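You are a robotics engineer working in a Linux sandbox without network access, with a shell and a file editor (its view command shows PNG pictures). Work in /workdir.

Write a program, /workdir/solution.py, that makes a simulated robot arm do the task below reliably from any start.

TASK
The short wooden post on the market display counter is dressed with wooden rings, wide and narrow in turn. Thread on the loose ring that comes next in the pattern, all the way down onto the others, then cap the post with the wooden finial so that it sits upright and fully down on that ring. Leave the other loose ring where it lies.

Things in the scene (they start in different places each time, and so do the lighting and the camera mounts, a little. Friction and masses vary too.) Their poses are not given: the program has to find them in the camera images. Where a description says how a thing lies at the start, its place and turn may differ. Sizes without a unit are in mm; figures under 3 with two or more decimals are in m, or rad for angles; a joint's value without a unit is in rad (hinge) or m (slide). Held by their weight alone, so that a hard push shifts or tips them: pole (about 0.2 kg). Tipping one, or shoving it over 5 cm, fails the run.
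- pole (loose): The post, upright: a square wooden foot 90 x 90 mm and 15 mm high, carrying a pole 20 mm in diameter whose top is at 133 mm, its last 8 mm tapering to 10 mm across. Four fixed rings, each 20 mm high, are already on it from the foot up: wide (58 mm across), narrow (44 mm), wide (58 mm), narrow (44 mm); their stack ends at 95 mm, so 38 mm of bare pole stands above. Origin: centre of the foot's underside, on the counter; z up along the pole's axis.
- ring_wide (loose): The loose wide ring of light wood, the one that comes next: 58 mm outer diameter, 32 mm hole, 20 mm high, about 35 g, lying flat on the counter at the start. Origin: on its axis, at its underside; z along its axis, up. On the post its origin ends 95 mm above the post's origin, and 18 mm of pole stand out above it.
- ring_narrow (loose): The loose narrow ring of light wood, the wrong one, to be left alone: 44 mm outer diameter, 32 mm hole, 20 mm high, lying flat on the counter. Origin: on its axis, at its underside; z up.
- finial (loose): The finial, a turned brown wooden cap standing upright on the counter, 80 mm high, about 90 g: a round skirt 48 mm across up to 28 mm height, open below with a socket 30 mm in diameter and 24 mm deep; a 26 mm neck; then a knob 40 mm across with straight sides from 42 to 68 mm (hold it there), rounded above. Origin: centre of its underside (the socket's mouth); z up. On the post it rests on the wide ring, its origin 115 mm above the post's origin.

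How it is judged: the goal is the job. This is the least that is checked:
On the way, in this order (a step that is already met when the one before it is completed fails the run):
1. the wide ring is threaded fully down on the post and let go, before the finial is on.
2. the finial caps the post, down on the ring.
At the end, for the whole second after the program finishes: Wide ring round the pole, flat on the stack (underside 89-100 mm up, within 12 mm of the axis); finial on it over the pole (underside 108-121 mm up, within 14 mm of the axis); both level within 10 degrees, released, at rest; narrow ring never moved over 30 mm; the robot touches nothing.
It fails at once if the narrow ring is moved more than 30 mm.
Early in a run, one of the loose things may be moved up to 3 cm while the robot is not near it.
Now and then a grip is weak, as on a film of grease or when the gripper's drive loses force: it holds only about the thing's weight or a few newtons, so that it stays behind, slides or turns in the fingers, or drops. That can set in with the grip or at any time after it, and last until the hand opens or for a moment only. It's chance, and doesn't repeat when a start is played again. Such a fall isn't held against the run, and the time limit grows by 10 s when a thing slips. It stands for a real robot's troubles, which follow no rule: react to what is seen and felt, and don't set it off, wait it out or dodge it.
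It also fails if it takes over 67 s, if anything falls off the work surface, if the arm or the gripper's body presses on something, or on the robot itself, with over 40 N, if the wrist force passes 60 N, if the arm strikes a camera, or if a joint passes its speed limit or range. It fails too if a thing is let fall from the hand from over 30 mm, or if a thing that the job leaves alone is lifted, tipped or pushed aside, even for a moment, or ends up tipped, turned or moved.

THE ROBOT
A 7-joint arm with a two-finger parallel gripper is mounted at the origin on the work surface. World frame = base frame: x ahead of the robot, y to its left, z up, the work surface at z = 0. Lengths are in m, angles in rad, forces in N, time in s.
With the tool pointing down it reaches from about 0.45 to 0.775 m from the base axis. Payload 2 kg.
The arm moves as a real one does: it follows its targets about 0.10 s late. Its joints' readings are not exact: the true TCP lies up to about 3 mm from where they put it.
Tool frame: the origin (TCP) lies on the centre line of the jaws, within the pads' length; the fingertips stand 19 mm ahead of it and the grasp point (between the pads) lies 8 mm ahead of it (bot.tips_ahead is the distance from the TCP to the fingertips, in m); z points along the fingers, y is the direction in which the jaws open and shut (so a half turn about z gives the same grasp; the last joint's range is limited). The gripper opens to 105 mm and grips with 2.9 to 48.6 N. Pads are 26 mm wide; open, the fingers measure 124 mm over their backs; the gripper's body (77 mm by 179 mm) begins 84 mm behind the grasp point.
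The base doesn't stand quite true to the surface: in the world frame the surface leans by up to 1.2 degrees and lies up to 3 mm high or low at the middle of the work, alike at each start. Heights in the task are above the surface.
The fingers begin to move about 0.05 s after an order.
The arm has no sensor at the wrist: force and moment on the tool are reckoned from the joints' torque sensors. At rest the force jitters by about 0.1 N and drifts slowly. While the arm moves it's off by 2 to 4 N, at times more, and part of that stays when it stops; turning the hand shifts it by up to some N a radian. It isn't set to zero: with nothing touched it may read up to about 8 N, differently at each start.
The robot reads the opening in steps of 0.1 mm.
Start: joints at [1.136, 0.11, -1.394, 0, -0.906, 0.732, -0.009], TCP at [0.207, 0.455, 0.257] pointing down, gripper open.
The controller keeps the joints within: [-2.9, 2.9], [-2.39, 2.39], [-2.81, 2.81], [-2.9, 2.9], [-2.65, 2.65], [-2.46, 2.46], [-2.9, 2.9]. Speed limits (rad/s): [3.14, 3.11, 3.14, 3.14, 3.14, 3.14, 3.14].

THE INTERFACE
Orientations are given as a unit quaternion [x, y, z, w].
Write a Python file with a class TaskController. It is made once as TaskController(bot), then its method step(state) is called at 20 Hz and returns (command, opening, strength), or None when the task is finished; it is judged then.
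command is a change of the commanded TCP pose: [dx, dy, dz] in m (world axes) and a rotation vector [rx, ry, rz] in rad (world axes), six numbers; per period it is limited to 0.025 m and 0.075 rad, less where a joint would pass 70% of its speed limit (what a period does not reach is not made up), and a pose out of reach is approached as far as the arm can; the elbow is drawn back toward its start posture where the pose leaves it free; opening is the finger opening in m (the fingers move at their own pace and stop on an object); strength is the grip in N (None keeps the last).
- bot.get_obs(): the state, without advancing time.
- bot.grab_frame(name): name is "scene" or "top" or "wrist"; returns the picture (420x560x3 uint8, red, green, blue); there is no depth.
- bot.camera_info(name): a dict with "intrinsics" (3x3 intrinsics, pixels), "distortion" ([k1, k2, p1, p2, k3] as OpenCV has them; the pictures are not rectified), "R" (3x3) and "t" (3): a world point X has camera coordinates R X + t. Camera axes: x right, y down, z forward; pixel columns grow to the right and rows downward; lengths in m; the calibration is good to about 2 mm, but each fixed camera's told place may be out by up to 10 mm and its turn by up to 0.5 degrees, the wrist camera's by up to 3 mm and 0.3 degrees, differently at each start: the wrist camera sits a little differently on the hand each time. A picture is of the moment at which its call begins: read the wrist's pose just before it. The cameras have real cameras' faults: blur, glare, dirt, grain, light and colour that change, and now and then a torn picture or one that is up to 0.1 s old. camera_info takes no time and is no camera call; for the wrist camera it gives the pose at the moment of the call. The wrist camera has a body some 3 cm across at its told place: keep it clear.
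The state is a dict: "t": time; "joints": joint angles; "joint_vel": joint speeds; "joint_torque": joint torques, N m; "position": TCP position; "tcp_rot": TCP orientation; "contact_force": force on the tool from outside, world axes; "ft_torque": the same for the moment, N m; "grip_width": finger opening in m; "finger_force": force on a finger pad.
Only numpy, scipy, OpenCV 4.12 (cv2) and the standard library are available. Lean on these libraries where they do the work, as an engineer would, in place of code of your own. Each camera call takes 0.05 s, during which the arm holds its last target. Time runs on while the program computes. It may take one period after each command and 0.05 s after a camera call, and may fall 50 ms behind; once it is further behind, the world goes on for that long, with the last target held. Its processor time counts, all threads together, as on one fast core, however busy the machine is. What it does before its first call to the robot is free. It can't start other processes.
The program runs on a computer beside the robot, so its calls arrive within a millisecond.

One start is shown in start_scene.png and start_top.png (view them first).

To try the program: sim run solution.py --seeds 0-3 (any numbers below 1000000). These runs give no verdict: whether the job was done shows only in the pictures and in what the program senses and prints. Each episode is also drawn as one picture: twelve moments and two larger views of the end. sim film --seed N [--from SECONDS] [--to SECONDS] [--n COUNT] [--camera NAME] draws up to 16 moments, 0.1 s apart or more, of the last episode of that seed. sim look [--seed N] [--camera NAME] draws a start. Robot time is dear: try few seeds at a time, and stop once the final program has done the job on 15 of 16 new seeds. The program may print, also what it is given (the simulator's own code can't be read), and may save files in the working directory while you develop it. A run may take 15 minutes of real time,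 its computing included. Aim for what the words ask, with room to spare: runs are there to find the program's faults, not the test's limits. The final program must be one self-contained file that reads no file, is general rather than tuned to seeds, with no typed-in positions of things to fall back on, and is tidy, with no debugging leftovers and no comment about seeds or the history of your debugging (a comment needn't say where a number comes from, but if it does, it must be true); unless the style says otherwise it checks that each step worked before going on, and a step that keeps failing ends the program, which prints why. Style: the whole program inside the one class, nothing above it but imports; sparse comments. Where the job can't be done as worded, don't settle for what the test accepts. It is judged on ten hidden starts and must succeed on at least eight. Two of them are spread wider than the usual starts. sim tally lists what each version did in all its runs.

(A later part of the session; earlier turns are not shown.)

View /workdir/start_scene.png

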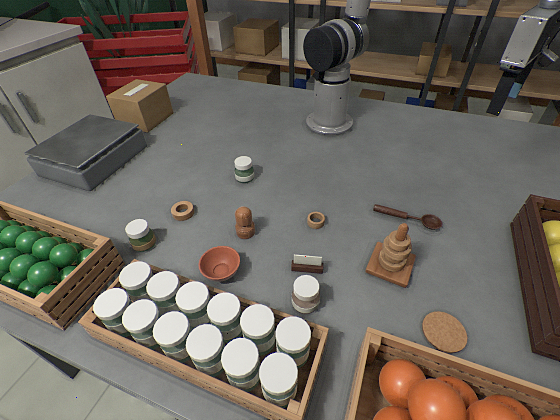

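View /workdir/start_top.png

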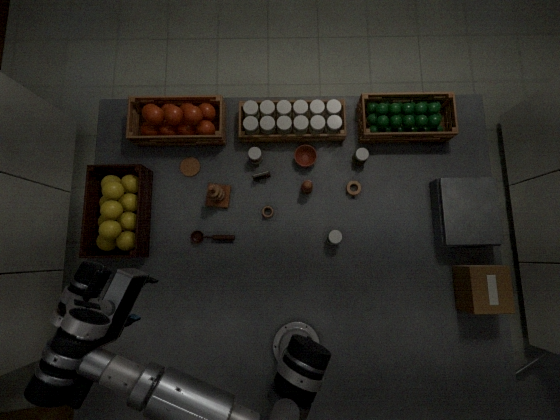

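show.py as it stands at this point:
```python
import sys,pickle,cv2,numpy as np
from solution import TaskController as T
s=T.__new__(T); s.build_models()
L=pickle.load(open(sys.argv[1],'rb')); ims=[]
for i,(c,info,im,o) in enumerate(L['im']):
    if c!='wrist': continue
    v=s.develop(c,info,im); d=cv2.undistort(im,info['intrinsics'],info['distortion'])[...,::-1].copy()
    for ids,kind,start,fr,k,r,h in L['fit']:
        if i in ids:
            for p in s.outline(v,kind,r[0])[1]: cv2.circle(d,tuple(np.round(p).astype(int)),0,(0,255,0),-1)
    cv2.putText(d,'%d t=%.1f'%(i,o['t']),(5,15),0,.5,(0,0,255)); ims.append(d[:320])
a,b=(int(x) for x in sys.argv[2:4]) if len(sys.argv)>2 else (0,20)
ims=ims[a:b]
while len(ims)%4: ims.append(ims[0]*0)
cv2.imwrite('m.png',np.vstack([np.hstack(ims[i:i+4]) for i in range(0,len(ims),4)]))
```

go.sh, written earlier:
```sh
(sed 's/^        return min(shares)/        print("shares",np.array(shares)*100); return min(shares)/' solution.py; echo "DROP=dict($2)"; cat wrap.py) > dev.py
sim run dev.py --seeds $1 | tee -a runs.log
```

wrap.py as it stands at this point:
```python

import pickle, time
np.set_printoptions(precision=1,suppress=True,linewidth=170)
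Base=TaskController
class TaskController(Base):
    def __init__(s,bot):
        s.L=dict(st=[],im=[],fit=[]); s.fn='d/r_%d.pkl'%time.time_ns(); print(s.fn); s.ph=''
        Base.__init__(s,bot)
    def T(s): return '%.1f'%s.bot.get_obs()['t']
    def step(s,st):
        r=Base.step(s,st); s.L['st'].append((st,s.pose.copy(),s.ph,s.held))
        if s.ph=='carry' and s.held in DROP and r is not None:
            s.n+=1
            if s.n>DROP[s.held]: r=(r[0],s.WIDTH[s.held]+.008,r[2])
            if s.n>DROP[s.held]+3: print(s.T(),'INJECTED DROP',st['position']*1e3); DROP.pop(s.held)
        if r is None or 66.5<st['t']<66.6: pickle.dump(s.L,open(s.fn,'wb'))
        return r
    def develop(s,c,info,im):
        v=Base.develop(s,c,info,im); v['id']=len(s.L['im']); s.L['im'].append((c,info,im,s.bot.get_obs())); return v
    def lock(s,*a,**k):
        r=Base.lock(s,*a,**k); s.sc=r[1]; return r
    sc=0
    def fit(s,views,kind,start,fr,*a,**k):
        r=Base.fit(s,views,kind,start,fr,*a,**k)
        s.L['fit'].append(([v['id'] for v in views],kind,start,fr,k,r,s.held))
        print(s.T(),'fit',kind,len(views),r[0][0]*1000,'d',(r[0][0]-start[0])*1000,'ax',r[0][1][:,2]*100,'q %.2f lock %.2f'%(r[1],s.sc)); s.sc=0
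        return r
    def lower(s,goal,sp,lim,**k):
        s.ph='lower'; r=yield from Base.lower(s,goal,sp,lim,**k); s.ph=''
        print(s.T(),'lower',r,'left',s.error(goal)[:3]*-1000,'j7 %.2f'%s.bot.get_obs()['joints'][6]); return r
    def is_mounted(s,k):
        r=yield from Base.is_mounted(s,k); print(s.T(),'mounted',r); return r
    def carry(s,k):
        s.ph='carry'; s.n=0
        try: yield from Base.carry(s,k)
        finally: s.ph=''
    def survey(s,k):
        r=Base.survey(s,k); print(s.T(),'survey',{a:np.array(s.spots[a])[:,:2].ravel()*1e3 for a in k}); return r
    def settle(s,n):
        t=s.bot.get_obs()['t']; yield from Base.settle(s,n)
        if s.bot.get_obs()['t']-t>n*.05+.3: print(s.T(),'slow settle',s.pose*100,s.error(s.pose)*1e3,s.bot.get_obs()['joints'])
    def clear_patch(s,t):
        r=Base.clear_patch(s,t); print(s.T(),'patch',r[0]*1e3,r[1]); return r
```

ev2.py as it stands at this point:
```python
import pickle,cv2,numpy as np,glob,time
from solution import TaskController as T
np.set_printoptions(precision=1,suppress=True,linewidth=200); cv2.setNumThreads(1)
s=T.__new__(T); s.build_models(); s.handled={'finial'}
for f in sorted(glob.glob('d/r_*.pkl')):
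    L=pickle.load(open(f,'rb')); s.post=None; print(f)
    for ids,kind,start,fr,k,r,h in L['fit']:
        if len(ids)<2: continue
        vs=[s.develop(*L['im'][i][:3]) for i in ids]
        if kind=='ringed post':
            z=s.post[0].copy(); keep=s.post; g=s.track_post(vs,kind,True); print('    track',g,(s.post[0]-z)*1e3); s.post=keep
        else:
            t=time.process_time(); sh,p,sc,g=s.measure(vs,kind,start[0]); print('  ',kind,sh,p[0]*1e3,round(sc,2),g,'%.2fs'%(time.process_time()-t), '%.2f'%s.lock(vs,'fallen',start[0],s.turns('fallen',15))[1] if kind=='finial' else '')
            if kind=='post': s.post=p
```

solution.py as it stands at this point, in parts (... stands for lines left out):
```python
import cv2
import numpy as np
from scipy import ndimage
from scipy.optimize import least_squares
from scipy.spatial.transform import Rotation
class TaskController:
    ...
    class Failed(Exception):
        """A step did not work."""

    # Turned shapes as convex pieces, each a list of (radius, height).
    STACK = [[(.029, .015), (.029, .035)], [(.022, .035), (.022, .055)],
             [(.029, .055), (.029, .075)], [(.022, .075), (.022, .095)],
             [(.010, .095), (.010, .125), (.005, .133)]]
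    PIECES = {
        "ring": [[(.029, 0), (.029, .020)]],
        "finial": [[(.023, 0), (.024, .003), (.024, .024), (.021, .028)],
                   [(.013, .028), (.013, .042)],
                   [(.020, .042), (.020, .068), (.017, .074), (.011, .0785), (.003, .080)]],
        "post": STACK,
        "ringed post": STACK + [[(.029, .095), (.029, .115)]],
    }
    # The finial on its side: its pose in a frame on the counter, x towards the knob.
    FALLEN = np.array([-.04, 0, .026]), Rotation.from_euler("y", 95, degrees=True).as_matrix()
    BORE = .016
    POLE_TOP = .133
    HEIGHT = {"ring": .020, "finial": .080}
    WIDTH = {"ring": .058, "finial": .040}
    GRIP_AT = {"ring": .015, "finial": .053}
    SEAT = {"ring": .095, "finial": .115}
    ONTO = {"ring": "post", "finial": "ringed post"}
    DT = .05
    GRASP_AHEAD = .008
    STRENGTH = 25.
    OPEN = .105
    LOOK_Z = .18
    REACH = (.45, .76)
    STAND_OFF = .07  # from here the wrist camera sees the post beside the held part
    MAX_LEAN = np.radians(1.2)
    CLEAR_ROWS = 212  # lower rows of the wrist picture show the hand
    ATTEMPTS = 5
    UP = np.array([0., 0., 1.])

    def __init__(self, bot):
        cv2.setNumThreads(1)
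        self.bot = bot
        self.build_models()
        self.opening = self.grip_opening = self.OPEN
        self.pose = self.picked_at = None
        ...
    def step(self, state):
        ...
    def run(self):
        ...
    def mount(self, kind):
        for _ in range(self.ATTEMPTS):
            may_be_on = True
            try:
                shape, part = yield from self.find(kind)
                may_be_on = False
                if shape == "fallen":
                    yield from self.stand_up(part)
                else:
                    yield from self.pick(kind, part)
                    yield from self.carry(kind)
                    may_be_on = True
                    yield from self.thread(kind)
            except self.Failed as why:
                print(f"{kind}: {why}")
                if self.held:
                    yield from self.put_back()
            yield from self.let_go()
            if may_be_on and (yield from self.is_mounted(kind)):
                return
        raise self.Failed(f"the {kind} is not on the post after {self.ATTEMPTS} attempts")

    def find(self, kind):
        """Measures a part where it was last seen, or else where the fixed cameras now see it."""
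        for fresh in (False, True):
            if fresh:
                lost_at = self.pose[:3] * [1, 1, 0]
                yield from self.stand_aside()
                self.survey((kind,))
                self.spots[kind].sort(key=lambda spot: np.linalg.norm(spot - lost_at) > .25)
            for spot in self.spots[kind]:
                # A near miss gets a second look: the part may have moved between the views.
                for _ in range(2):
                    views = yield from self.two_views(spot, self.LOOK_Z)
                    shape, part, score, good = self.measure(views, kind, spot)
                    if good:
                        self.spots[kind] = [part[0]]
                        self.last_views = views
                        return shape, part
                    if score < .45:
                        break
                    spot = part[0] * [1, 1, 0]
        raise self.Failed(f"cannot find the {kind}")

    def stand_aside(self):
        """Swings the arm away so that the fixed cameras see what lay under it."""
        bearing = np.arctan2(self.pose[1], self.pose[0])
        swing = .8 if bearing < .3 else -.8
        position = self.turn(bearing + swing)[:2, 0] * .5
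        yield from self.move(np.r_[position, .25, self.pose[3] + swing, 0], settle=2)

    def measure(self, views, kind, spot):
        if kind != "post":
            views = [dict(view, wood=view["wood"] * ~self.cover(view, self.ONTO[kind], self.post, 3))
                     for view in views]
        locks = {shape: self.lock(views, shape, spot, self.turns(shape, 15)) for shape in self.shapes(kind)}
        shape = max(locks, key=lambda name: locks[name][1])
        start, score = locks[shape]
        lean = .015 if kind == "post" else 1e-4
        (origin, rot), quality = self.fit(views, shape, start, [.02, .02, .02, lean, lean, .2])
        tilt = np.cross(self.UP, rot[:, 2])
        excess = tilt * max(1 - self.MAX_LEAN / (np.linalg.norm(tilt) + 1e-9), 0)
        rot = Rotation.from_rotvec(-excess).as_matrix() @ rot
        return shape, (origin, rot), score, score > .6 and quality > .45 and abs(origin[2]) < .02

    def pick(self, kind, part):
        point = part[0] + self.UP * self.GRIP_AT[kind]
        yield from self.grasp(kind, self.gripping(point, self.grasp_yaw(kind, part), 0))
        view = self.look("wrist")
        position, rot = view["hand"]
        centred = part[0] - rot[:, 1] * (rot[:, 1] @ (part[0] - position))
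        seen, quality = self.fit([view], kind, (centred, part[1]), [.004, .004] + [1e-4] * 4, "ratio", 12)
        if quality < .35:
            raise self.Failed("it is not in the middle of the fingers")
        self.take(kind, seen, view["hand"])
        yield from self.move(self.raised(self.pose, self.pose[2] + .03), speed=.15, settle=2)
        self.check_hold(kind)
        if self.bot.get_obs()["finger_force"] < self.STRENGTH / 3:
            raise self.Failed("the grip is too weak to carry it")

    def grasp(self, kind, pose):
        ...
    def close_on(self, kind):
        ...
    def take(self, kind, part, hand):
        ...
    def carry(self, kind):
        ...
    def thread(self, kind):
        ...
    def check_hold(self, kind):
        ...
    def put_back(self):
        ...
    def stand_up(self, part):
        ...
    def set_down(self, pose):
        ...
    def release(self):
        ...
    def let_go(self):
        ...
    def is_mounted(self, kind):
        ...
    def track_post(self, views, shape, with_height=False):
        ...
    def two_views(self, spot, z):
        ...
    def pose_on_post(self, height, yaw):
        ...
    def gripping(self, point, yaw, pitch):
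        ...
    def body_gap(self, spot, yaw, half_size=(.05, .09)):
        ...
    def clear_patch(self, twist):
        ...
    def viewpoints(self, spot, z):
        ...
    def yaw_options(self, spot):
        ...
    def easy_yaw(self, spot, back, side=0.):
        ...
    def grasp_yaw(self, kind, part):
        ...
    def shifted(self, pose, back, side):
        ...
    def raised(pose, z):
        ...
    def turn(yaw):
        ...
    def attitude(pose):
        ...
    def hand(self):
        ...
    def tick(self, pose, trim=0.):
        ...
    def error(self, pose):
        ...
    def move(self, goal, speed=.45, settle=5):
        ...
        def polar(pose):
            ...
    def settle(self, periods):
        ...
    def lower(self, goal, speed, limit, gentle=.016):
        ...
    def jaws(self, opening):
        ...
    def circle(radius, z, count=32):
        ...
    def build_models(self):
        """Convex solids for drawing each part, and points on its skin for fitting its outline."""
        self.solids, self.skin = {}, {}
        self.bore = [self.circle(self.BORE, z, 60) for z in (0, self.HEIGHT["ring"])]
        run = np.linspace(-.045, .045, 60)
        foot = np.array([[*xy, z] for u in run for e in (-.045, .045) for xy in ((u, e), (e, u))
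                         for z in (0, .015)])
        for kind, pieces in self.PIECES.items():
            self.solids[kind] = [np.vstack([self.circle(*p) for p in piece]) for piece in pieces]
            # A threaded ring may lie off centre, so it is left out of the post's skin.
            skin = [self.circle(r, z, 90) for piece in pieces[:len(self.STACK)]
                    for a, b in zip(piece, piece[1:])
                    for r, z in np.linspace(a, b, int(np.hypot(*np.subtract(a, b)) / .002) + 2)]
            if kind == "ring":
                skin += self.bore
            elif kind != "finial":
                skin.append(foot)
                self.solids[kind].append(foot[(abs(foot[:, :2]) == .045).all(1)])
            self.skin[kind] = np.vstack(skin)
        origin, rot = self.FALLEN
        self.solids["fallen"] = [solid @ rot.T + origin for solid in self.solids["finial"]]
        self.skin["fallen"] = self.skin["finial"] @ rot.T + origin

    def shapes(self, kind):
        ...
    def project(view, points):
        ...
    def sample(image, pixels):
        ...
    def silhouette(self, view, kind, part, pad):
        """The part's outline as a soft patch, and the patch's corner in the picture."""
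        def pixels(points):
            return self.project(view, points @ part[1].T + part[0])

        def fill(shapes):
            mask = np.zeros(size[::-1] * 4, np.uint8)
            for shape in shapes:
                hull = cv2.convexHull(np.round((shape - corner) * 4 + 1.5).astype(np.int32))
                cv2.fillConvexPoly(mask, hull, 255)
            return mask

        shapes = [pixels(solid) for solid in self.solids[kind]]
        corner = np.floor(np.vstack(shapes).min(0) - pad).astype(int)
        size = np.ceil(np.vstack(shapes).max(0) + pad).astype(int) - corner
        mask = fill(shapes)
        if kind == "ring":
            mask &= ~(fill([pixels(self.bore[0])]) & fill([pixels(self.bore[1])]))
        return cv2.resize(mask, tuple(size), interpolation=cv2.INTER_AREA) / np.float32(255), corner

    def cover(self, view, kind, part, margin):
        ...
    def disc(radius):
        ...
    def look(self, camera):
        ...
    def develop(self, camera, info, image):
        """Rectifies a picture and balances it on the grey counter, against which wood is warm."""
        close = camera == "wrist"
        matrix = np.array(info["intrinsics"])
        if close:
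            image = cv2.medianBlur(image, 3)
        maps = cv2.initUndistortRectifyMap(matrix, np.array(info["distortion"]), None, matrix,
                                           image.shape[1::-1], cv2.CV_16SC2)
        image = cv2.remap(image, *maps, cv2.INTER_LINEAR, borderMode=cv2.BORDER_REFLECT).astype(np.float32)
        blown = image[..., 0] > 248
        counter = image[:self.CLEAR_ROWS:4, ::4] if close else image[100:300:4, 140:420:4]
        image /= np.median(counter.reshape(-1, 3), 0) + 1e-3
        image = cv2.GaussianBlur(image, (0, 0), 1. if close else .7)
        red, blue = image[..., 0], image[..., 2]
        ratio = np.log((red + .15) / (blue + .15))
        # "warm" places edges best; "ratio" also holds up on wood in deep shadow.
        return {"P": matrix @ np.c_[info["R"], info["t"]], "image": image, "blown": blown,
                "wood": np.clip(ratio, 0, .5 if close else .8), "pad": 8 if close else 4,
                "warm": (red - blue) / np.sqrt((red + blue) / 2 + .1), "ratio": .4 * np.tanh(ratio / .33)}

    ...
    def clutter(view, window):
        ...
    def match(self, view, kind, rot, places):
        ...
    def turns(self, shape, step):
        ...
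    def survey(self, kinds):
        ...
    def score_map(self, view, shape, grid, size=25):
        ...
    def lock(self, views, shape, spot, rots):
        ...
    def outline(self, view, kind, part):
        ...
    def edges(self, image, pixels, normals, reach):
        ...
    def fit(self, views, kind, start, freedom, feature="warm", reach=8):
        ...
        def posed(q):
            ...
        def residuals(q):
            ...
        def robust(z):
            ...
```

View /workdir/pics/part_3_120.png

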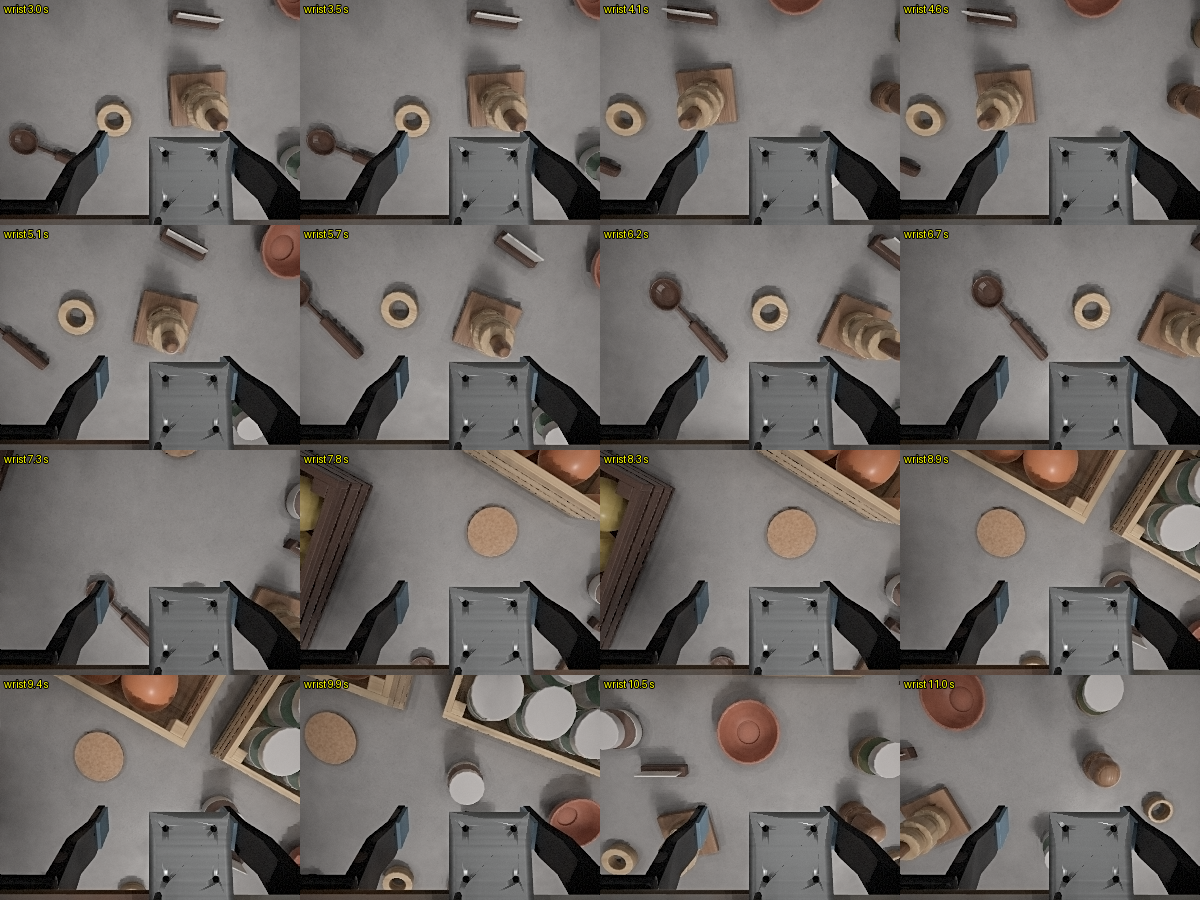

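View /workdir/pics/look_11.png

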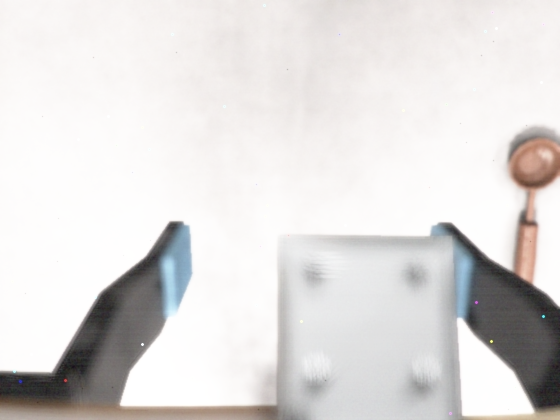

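```bash
cd /workdir; (cat solution.py; echo "DROP={}"; sed "s/        if r is None or 66.5/        if st['t']>9.5: r=None\n        if r is None or 66.5/" wrap.py) > dev.py; sim run dev.py --seeds 120 | tee o.txt; python3 show.py $(grep -o 'd/r_.*pkl' o.txt) 0 4
for s in $(seq 200 259); do f=$(sim look --seed $s --camera wrist | awk '{print $2}'); echo $s $f; done > looks.txt; python3 -c "
import cv2,numpy as np
o=[(np.median(cv2.imread(l.split()[1])[:200]),l.split()[0]) for l in open('looks.txt')]
print([(int(a),b) for a,b in sorted(o)], np.median(cv2.imread('pics/look_11.png')[:200]))"
```

View /workdir/m.png

```text
seed 120: ran (10.82 s, 0.82 s of it while the program computed)
  peaks (forces smoothed over 0.04 s; joint_speed as a share of its limit): {'wrist_N': 2.43, 'joint_speed': 0.51}
  printed:
    d/r_1799214895812872731.pkl
    1.0 survey {'post': array([ 546.,   66.,  702.,  -54.,  554., -246.]), 'ring': array([ 474.,  186.,  694.,  358.,  562., -242.]), 'finial': array([ 566., -238.,  478.,  186.,  410.,  334.])}
    4.3 fit post 2 [527.5  61.3  -5.8] d [-4.5 -0.7 -5.8] ax [ -2.3  -0.1 100. ] q 0.62 lock 0.61
    6.5 fit ring 2 [482.4 201.5 -11.1] d [ -1.6   1.5 -11.1] ax [ -0.  -0. 100.] q 0.43 lock 0.45
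    9.0 fit ring 2 [708.1 373.5  -5. ] d [-1.9 -2.5 -5. ] ax [  0.   0. 100.] q 0.31 lock 0.40
seed 120 drawn, picture: /workdir/pics/film_61_120.png
1 run
[(81, '216'), (88, '231'), (90, '241'), (90, '259'), (91, '204'), (91, '225'), (93, '230'), (96, '212'), (96, '239'), (96, '249'), (97, '208'), (98, '227'), (99, '243'), (99, '246'), (103, '250'), (107, '248'), (110, '258'), (111, '254'), (113, '247'), (114, '206'), (118, '215'), (118, '221'), (119, '205'), (120, '210'), (124, '223'), (132, '234'), (134, '211'), (135, '251'), (136, '244'), (139, '217'), (139, '242'), (140, '238'), (147, '224'), (149, '222'), (149, '226'), (151, '201'), (151, '203'), (152, '255'), (153, '207'), (153, '237'), (154, '233'), (157, '209'), (159, '228'), (159, '240'), (160, '229'), (160, '232'), (161, '202'), (161, '253'), (161, '256'), (162, '235'), (163, '220'), (163, '236'), (164, '245'), (169, '218'), (169, '219'), (169, '257'), (189, '200'), (197, '213'), (206, '252'), (223, '214')] 245.0
```

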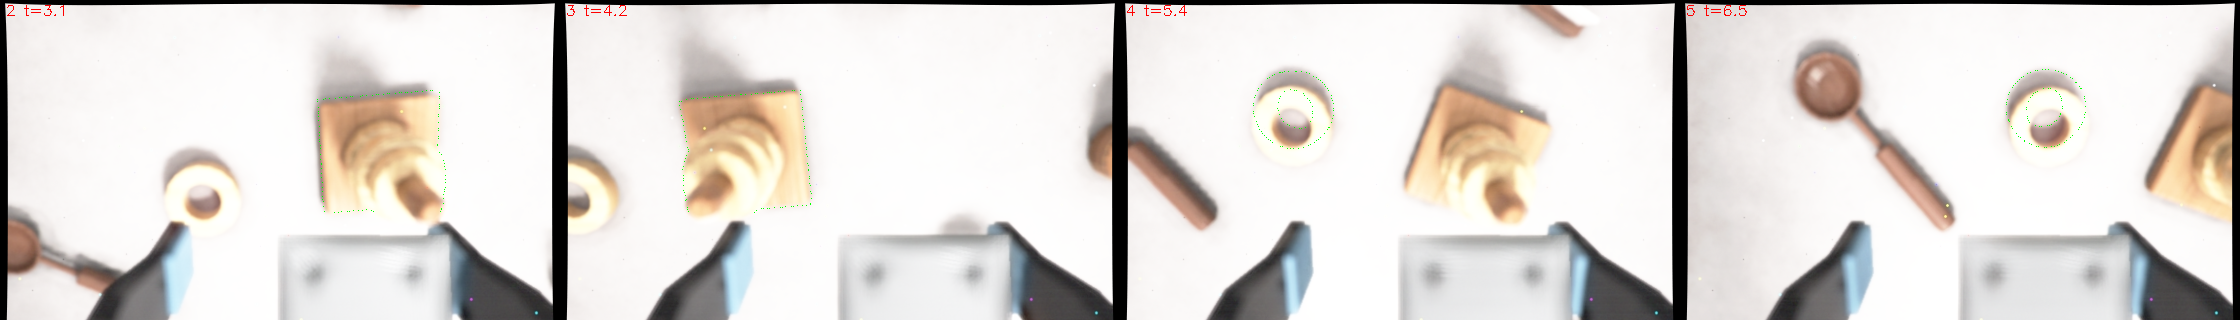

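```bash
cd /workdir; cp solution.py v15of16.py; python3 - <<'E'
s=open('solution.py').read()
def rep(a,b):
    global s
    assert s.count(a)==1,a
    s=s.replace(a,b)
rep('''        "ring": [[(.029, 0), (.029, .020)]],
''','''        "ring": [[(.029, 0), (.029, .020)]],
        "ring face": [[(.029, .020), (.029, .020)]],
''')
rep('''        self.solids, self.skin = {}, {}
        self.bore = [self.circle(self.BORE, z, 60) for z in (0, self.HEIGHT["ring"])]
''','''        self.solids, self.skin, self.bores = {}, {}, {}
''')
rep('''            if kind == "ring":
                skin += self.bore
''','''            if kind in ("ring", "ring face"):
                self.bores[kind] = [self.circle(self.BORE, z, 60) for _, z in pieces[0]]
                skin += self.bores[kind]
''')
rep('''        if kind == "ring":
            mask &= ~(fill([pixels(self.bore[0])]) & fill([pixels(self.bore[1])]))
''','''        if kind in self.bores:
            lower, upper = (fill([pixels(rim)]) for rim in self.bores[kind])
            mask &= ~(lower & upper)
''')
rep('''        blown = image[..., 0] > 248
''','''        blown = image[..., 0] > 248
        light = -.2 * np.log(1.05 - cv2.GaussianBlur(image[..., 1], (0, 0), 1.) / 255)
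''')
rep('''"blown": blown,
''','''"blown": blown, "light": light,
''')
rep('''                    shape, part, score, good = self.measure(views, kind, spot)
''','''                    shape, part, score, good = self.measure(views, kind, self.shapes(kind), spot)
                    if kind == "ring" and not good and self.washed_out(views, spot):
                        # Overexposure leaves the ring no colour, but its face is bright round the hole.
                        views = [dict(view, wood=view["light"], warm=view["light"]) for view in views]
                        shape, part, score, good = self.measure(views, kind, ["ring face"], spot)
''')
rep("def measure(self, views, kind, spot):","def measure(self, views, kind, shapes, spot):")
rep("15)) for shape in self.shapes(kind)}","15)) for shape in shapes}")
rep('''    def pick(self, kind, part):
''','''    def washed_out(self, views, spot):
        return any(view["blown"][self.cover(view, "ring", (spot, np.eye(3)), 30)].mean() > .1 for view in views)

    def pick(self, kind, part):
''')
rep('''            may_be_on = True
            try:
                shape, part = yield from self.find(kind)
                may_be_on = False
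''','''            shape, part = yield from self.find(kind)
            may_be_on = False
            try:
''')
rep('''            if may_be_on and (yield from self.is_mounted(kind)):
                return
''','''            if may_be_on and (yield from self.is_mounted(kind)):
                return
            if self.bot.get_obs()["t"] > self.LAST_RETRY:
                raise self.Failed(f"the {kind} is not on the post and there is no time to try again")
''')
rep('''    ATTEMPTS = 5
''','''    ATTEMPTS = 5
    LAST_RETRY = 63.
''')
open('solution.py','w').write(s)
E
cat > ev4.py <<'E'
import pickle,cv2,numpy as np,glob
from solution import TaskController as T
np.set_printoptions(precision=1,suppress=True,linewidth=200); cv2.setNumThreads(1)
s=T.__new__(T); s.build_models(); s.handled=set(); ims=[]
fs=sorted(glob.glob('d/r_*.pkl'))
for f in [fs[-1],fs[0]]+fs[1:8]:
    L=pickle.load(open(f,'rb')); n=0
    for ids,kind,start,fr,k,r,h in L['fit']:
        if kind=='post' and len(ids)==2: s.post=r[0]
        if kind=='ring' and len(ids)==2 and n<4:
            n+=1
            vs=[s.develop(*L['im'][i][:3]) for i in ids]; a=s.measure(vs,'ring',['ring'],start[0])
            w=[dict(v,wood=v['light'],warm=v['light']) for v in vs]; b=s.measure(w,'ring',['ring face'],start[0])
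            print(f[-8:],s.washed_out(vs,start[0]),a[1][0]*1e3,'%.2f'%a[2],a[3],'|',b[1][0]*1e3,'%.2f'%b[2],b[3],'q %.2f'%s.fit(w,'ring face',b[1],[.02,.02,.02,1e-4,1e-4,.2])[1])
            if len(ims)<6:
              for v in w:
                d=cv2.resize(cv2.merge([np.clip(v['light']*420,0,255).astype('u1')]*3),None,fx=2,fy=2)
                px=s.outline(v,'ring face',b[1])[1]
                for p in px: cv2.circle(d,tuple(np.round(p*2+.5).astype(int)),1,(0,255,0),-1)
                ims.append(cv2.getRectSubPix(d,(300,300),tuple(px.mean(0)*2)))
cv2.imwrite('m.png',np.hstack(ims))
E
OMP_NUM_THREADS=1 python3 ev4.py
```

View /workdir/m.png

```text
2731.pkl True [482.4 201.5 -11.1] 0.43 False | [472.1 193.9  -3.6] 0.67 True q 1.00
2731.pkl True [705.8 373.3  13.2] 0.40 False | [703.8 372.3  12.1] 0.26 False q 0.22
5785.pkl True [555.  -85.7   0.7] 0.74 True | [554.8 -85.4  -2.4] 0.74 True q 1.00
5785.pkl False [612.4  -0.6   5.7] 0.04 False | [526.6  13.7 -19.4] 0.22 False q 0.11
5785.pkl True [667.3 415.7  -7.2] 0.41 False | [730.9 449.6 -32.1] 0.27 False q 0.08
5785.pkl False [ 493.4 -308.4   17.8] 0.40 False | [ 556.7 -329.5  -16.8] 0.29 False q 0.11
6972.pkl False [ 549.1 -327.1    0. ] 0.92 True | [ 548.8 -326.9   -2.6] 0.64 True q 1.00
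6757.pkl False [ 423.8 -235.3   -5.2] 0.86 True | [ 423.4 -235.1   -8.5] 0.64 True q 1.00
3218.pkl False [ 401.5 -247.1   -3.2] 0.91 True | [ 401.8 -246.6   -5.9] 0.67 True q 1.00
4446.pkl False [ 435.1 -195.3   -3. ] 0.91 True | [ 434.9 -195.2   -5.8] 0.74 True q 0.92
4306.pkl False [484.9  79.2  -1.9] 0.89 True | [485.3  79.9  -5.9] 0.54 False q 0.58
1247.pkl False [446.6 191.2   3.4] 0.87 True | [446.1 191.1  -1.5] 0.74 True q 0.99
1247.pkl False [447.5 191.1   2.6] 0.88 True | [447.2 191.2  -1.3] 0.71 True q 1.00
1247.pkl False [447.9 191.8   3. ] 0.86 True | [447.4 191.8  -0.9] 0.72 True q 1.00
1247.pkl False [447.9 192.1   3.2] 0.87 True | [447.3 191.9  -1.8] 0.72 True q 0.99
4031.pkl False [456.  209.8   0.1] 0.94 True | [456.4 209.9  -3.1] 0.63 True q 1.00
```

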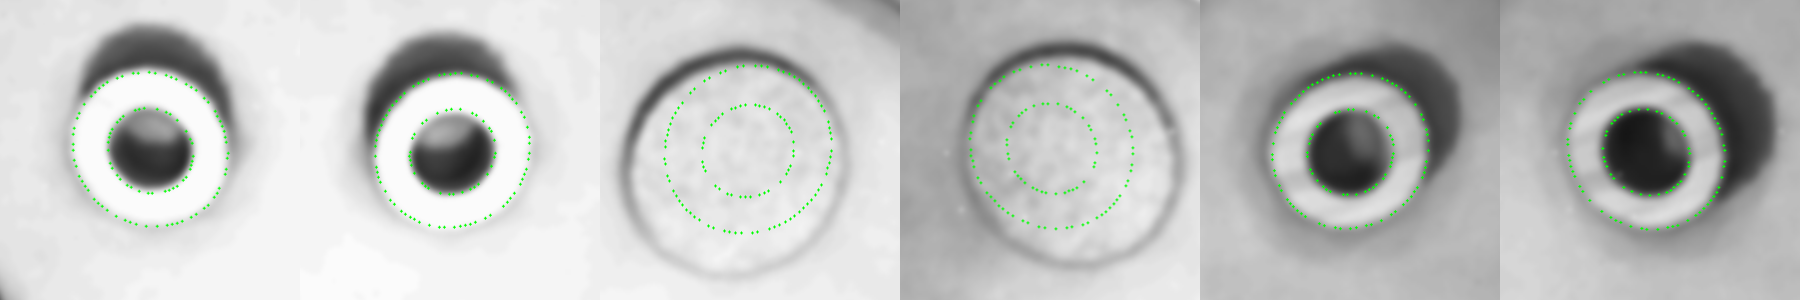

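```bash
cd /workdir; python3 - <<'E'
s=open('solution.py').read()
a='''        return shape, (origin, rot), score, score > .6 and quality > .45 and abs(origin[2]) < .02
'''
assert a in s
s=s.replace(a,'''        good = score > .5 and quality > .45 and score + quality > 1.12 and abs(origin[2]) < .02
        return shape, (origin, rot), score, good
''')
a='''        return any(view["blown"][self.cover(view, "ring", (spot, np.eye(3)), 30)].mean() > .1 for view in views)
'''
assert a in s
s=s.replace(a,'''        return any(view["blown"][self.cover(view, "ring", (spot, np.eye(3)), 30)].sum() > 1000 for view in views)
'''.replace('''        return any(view["blown"][self.cover(view, "ring", (spot, np.eye(3)), 30)].sum() > 1000 for view in views)''','''        part = spot, np.eye(3)
        return any((view["blown"] & self.cover(view, "ring", part, 30)).sum() > 1000 for view in views)'''))
open('solution.py','w').write(s)
E
sed -i 's/s.measure(vs,kind,start\[0\])/s.measure(vs,kind,s.shapes(kind),start[0])/' ev2.py; OMP_NUM_THREADS=1 python3 ev2.py | grep -v track | awk '/False/ || ($0 ~ / 0\.[0-6][0-9]* True/)'; bash go.sh 120 | tee o.txt;  python3 show.py $(grep -o 'd/r_.*pkl' o.txt)
```

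View /workdir/m.png

```text
   ring ring [612.4  -0.6   5.7] 0.04 False 0.07s 
   ring ring [667.3 415.7  -7.2] 0.41 False 0.08s 
   ring ring [ 493.4 -308.4   17.8] 0.4 False 0.08s 
   ring ring [667.4 415.6  -8.5] 0.41 False 0.07s 
   ring ring [667.2 415.6  -8.1] 0.4 False 0.07s 
   ring ring [ 493.4 -308.5   17.9] 0.4 False 0.08s 
   ring ring [667.6 415.5  -9.5] 0.41 False 0.07s 
   ring ring [667.6 415.6  -8.1] 0.41 False 0.08s 
   ring ring [ 492.5 -308.    16.5] 0.4 False 0.08s 
   post post [559.  320.4 -16.1] 0.54 False 0.19s 
seed 120: ran (33.54 s, 1.04 s of it while the program computed)
  peaks (forces smoothed over 0.04 s; joint_speed as a share of its limit): {'wrist_N': 10.34, 'joint_speed': 0.27}
  printed:
    d/r_1799215184357652243.pkl
    1.0 survey {'post': array([ 546.,   66.,  702.,  -54.,  554., -246.]), 'ring': array([ 474.,  186.,  694.,  358.,  562., -242.]), 'finial': array([ 566., -238.,  478.,  186.,  410.,  334.])}
    4.3 fit post 2 [527.5  61.3  -5.8] d [-4.5 -0.7 -5.8] ax [ -2.5  -0.1 100. ] q 0.63 lock 0.61
    6.4 fit ring 2 [482.5 201.8 -11. ] d [ -1.5  -0.2 -11. ] ax [ -0.   0. 100.] q 0.43 lock 0.45
    6.5 fit ring face 2 [472.2 193.9  -3.9] d [ 0.2 -0.1 -3.9] ax [ -0.  -0. 100.] q 1.00 lock 0.68
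    9.0 lower False left [-0.2 -0.6 -0.4] j7 -0.01
    9.7 fit ring 1 [471.6 195.5  -3.9] d [-0.8  2.1  0. ] ax [ -0.  -0. 100.] q 1.00 lock 0.00
    10.3 fit ring 1 [473.3 196.4  27. ] d [-0.1  0.2 -0.4] ax [ -0.5  -0.2 100. ] q 1.00 lock 0.00
    12.0 fit ring 1 [454.6  53.8 155.9] d [-0.1  0.2  2.7] ax [ -0.1  -0.  100. ] q 1.00 lock 0.00
    12.0 fit post 1 [527.1  60.2  -5.7] d [-2.3 -1.1  0. ] ax [ -2.1  -0.1 100. ] q 0.97 lock 0.75
    15.2 lower True left [-0.1  1.4 10.4] j7 -0.02
    18.0 fit ringed post 2 [526.2  60.8  -5.7] d [-2.9 -1.5  0. ] ax [ -2.1  -0.1 100. ] q 0.56 lock 0.54
    18.1 fit ringed post 2 [528.2  61.2  -4.7] d [2.  0.4 1.1] ax [ -2.1  -0.1 100. ] q 0.52 lock 0.00
    shares [100. 100.]
    18.1 mounted True
    20.3 fit finial 2 [ 567.7 -231.6   -6.9] d [-0.3  0.4 -6.9] ax [ -0.  -0. 100.] q 0.91 lock 0.79
    22.9 lower False left [-0.4  0.1 -0.8] j7 -0.36
    23.5 fit finial 1 [ 566.1 -229.6   -6.9] d [-1.6  2.7 -0. ] ax [ -0.  -0. 100.] q 1.00 lock 0.00
    24.1 fit finial 1 [ 567.6 -230.7   23.7] d [-0.1  0.2 -0.7] ax [ -0.5   0.2 100. ] q 1.00 lock 0.00
    26.6 fit finial 1 [459.8  27.8 154.6] d [-0.1 -0.   1.5] ax [ -0.1   0.  100. ] q 1.00 lock 0.00
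    26.6 fit ringed post 1 [527.   60.4  -5.7] d [-1.2 -2.4  0. ] ax [ -2.1  -0.1 100. ] q 0.95 lock 0.78
    29.3 lower True left [0.3 0.2 7.3] j7 -0.36
    32.2 fit ringed post 2 [526.5  60.8  -5.7] d [-0.5 -1.6  0. ] ax [ -2.1  -0.1 100. ] q 0.97 lock 0.74
    shares [100. 100.]
    32.2 mounted True
    done: ring and finial are on the post
seed 120 drawn, picture: /workdir/pics/film_62_120.png
1 run
Traceback (most recent call last):
  File "/workdir/ev2.py", line 13, in <module>
    t=time.process_time(); sh,p,sc,g=s.measure(vs,kind,s.shapes(kind),start[0]); print('  ',kind,sh,p[0]*1e3,round(sc,2),g,'%.2fs'%(time.process_time()-t), '%.2f'%s.lock(vs,'fallen',start[0],s.turns('fallen',15))[1] if kind=='finial' else '')
                                     ~~~~~~~~~^^^^^^^^^^^^^^^^^^^^^^^^^^^^^^^^^
  File "/workdir/solution.py", line 143, in measure
    views = [dict(view, wood=view["wood"] * ~self.cover(view, self.ONTO[kind], self.post, 3))
                                                              ~~~~~~~~~^^^^^^
KeyError: 'fallen'
```

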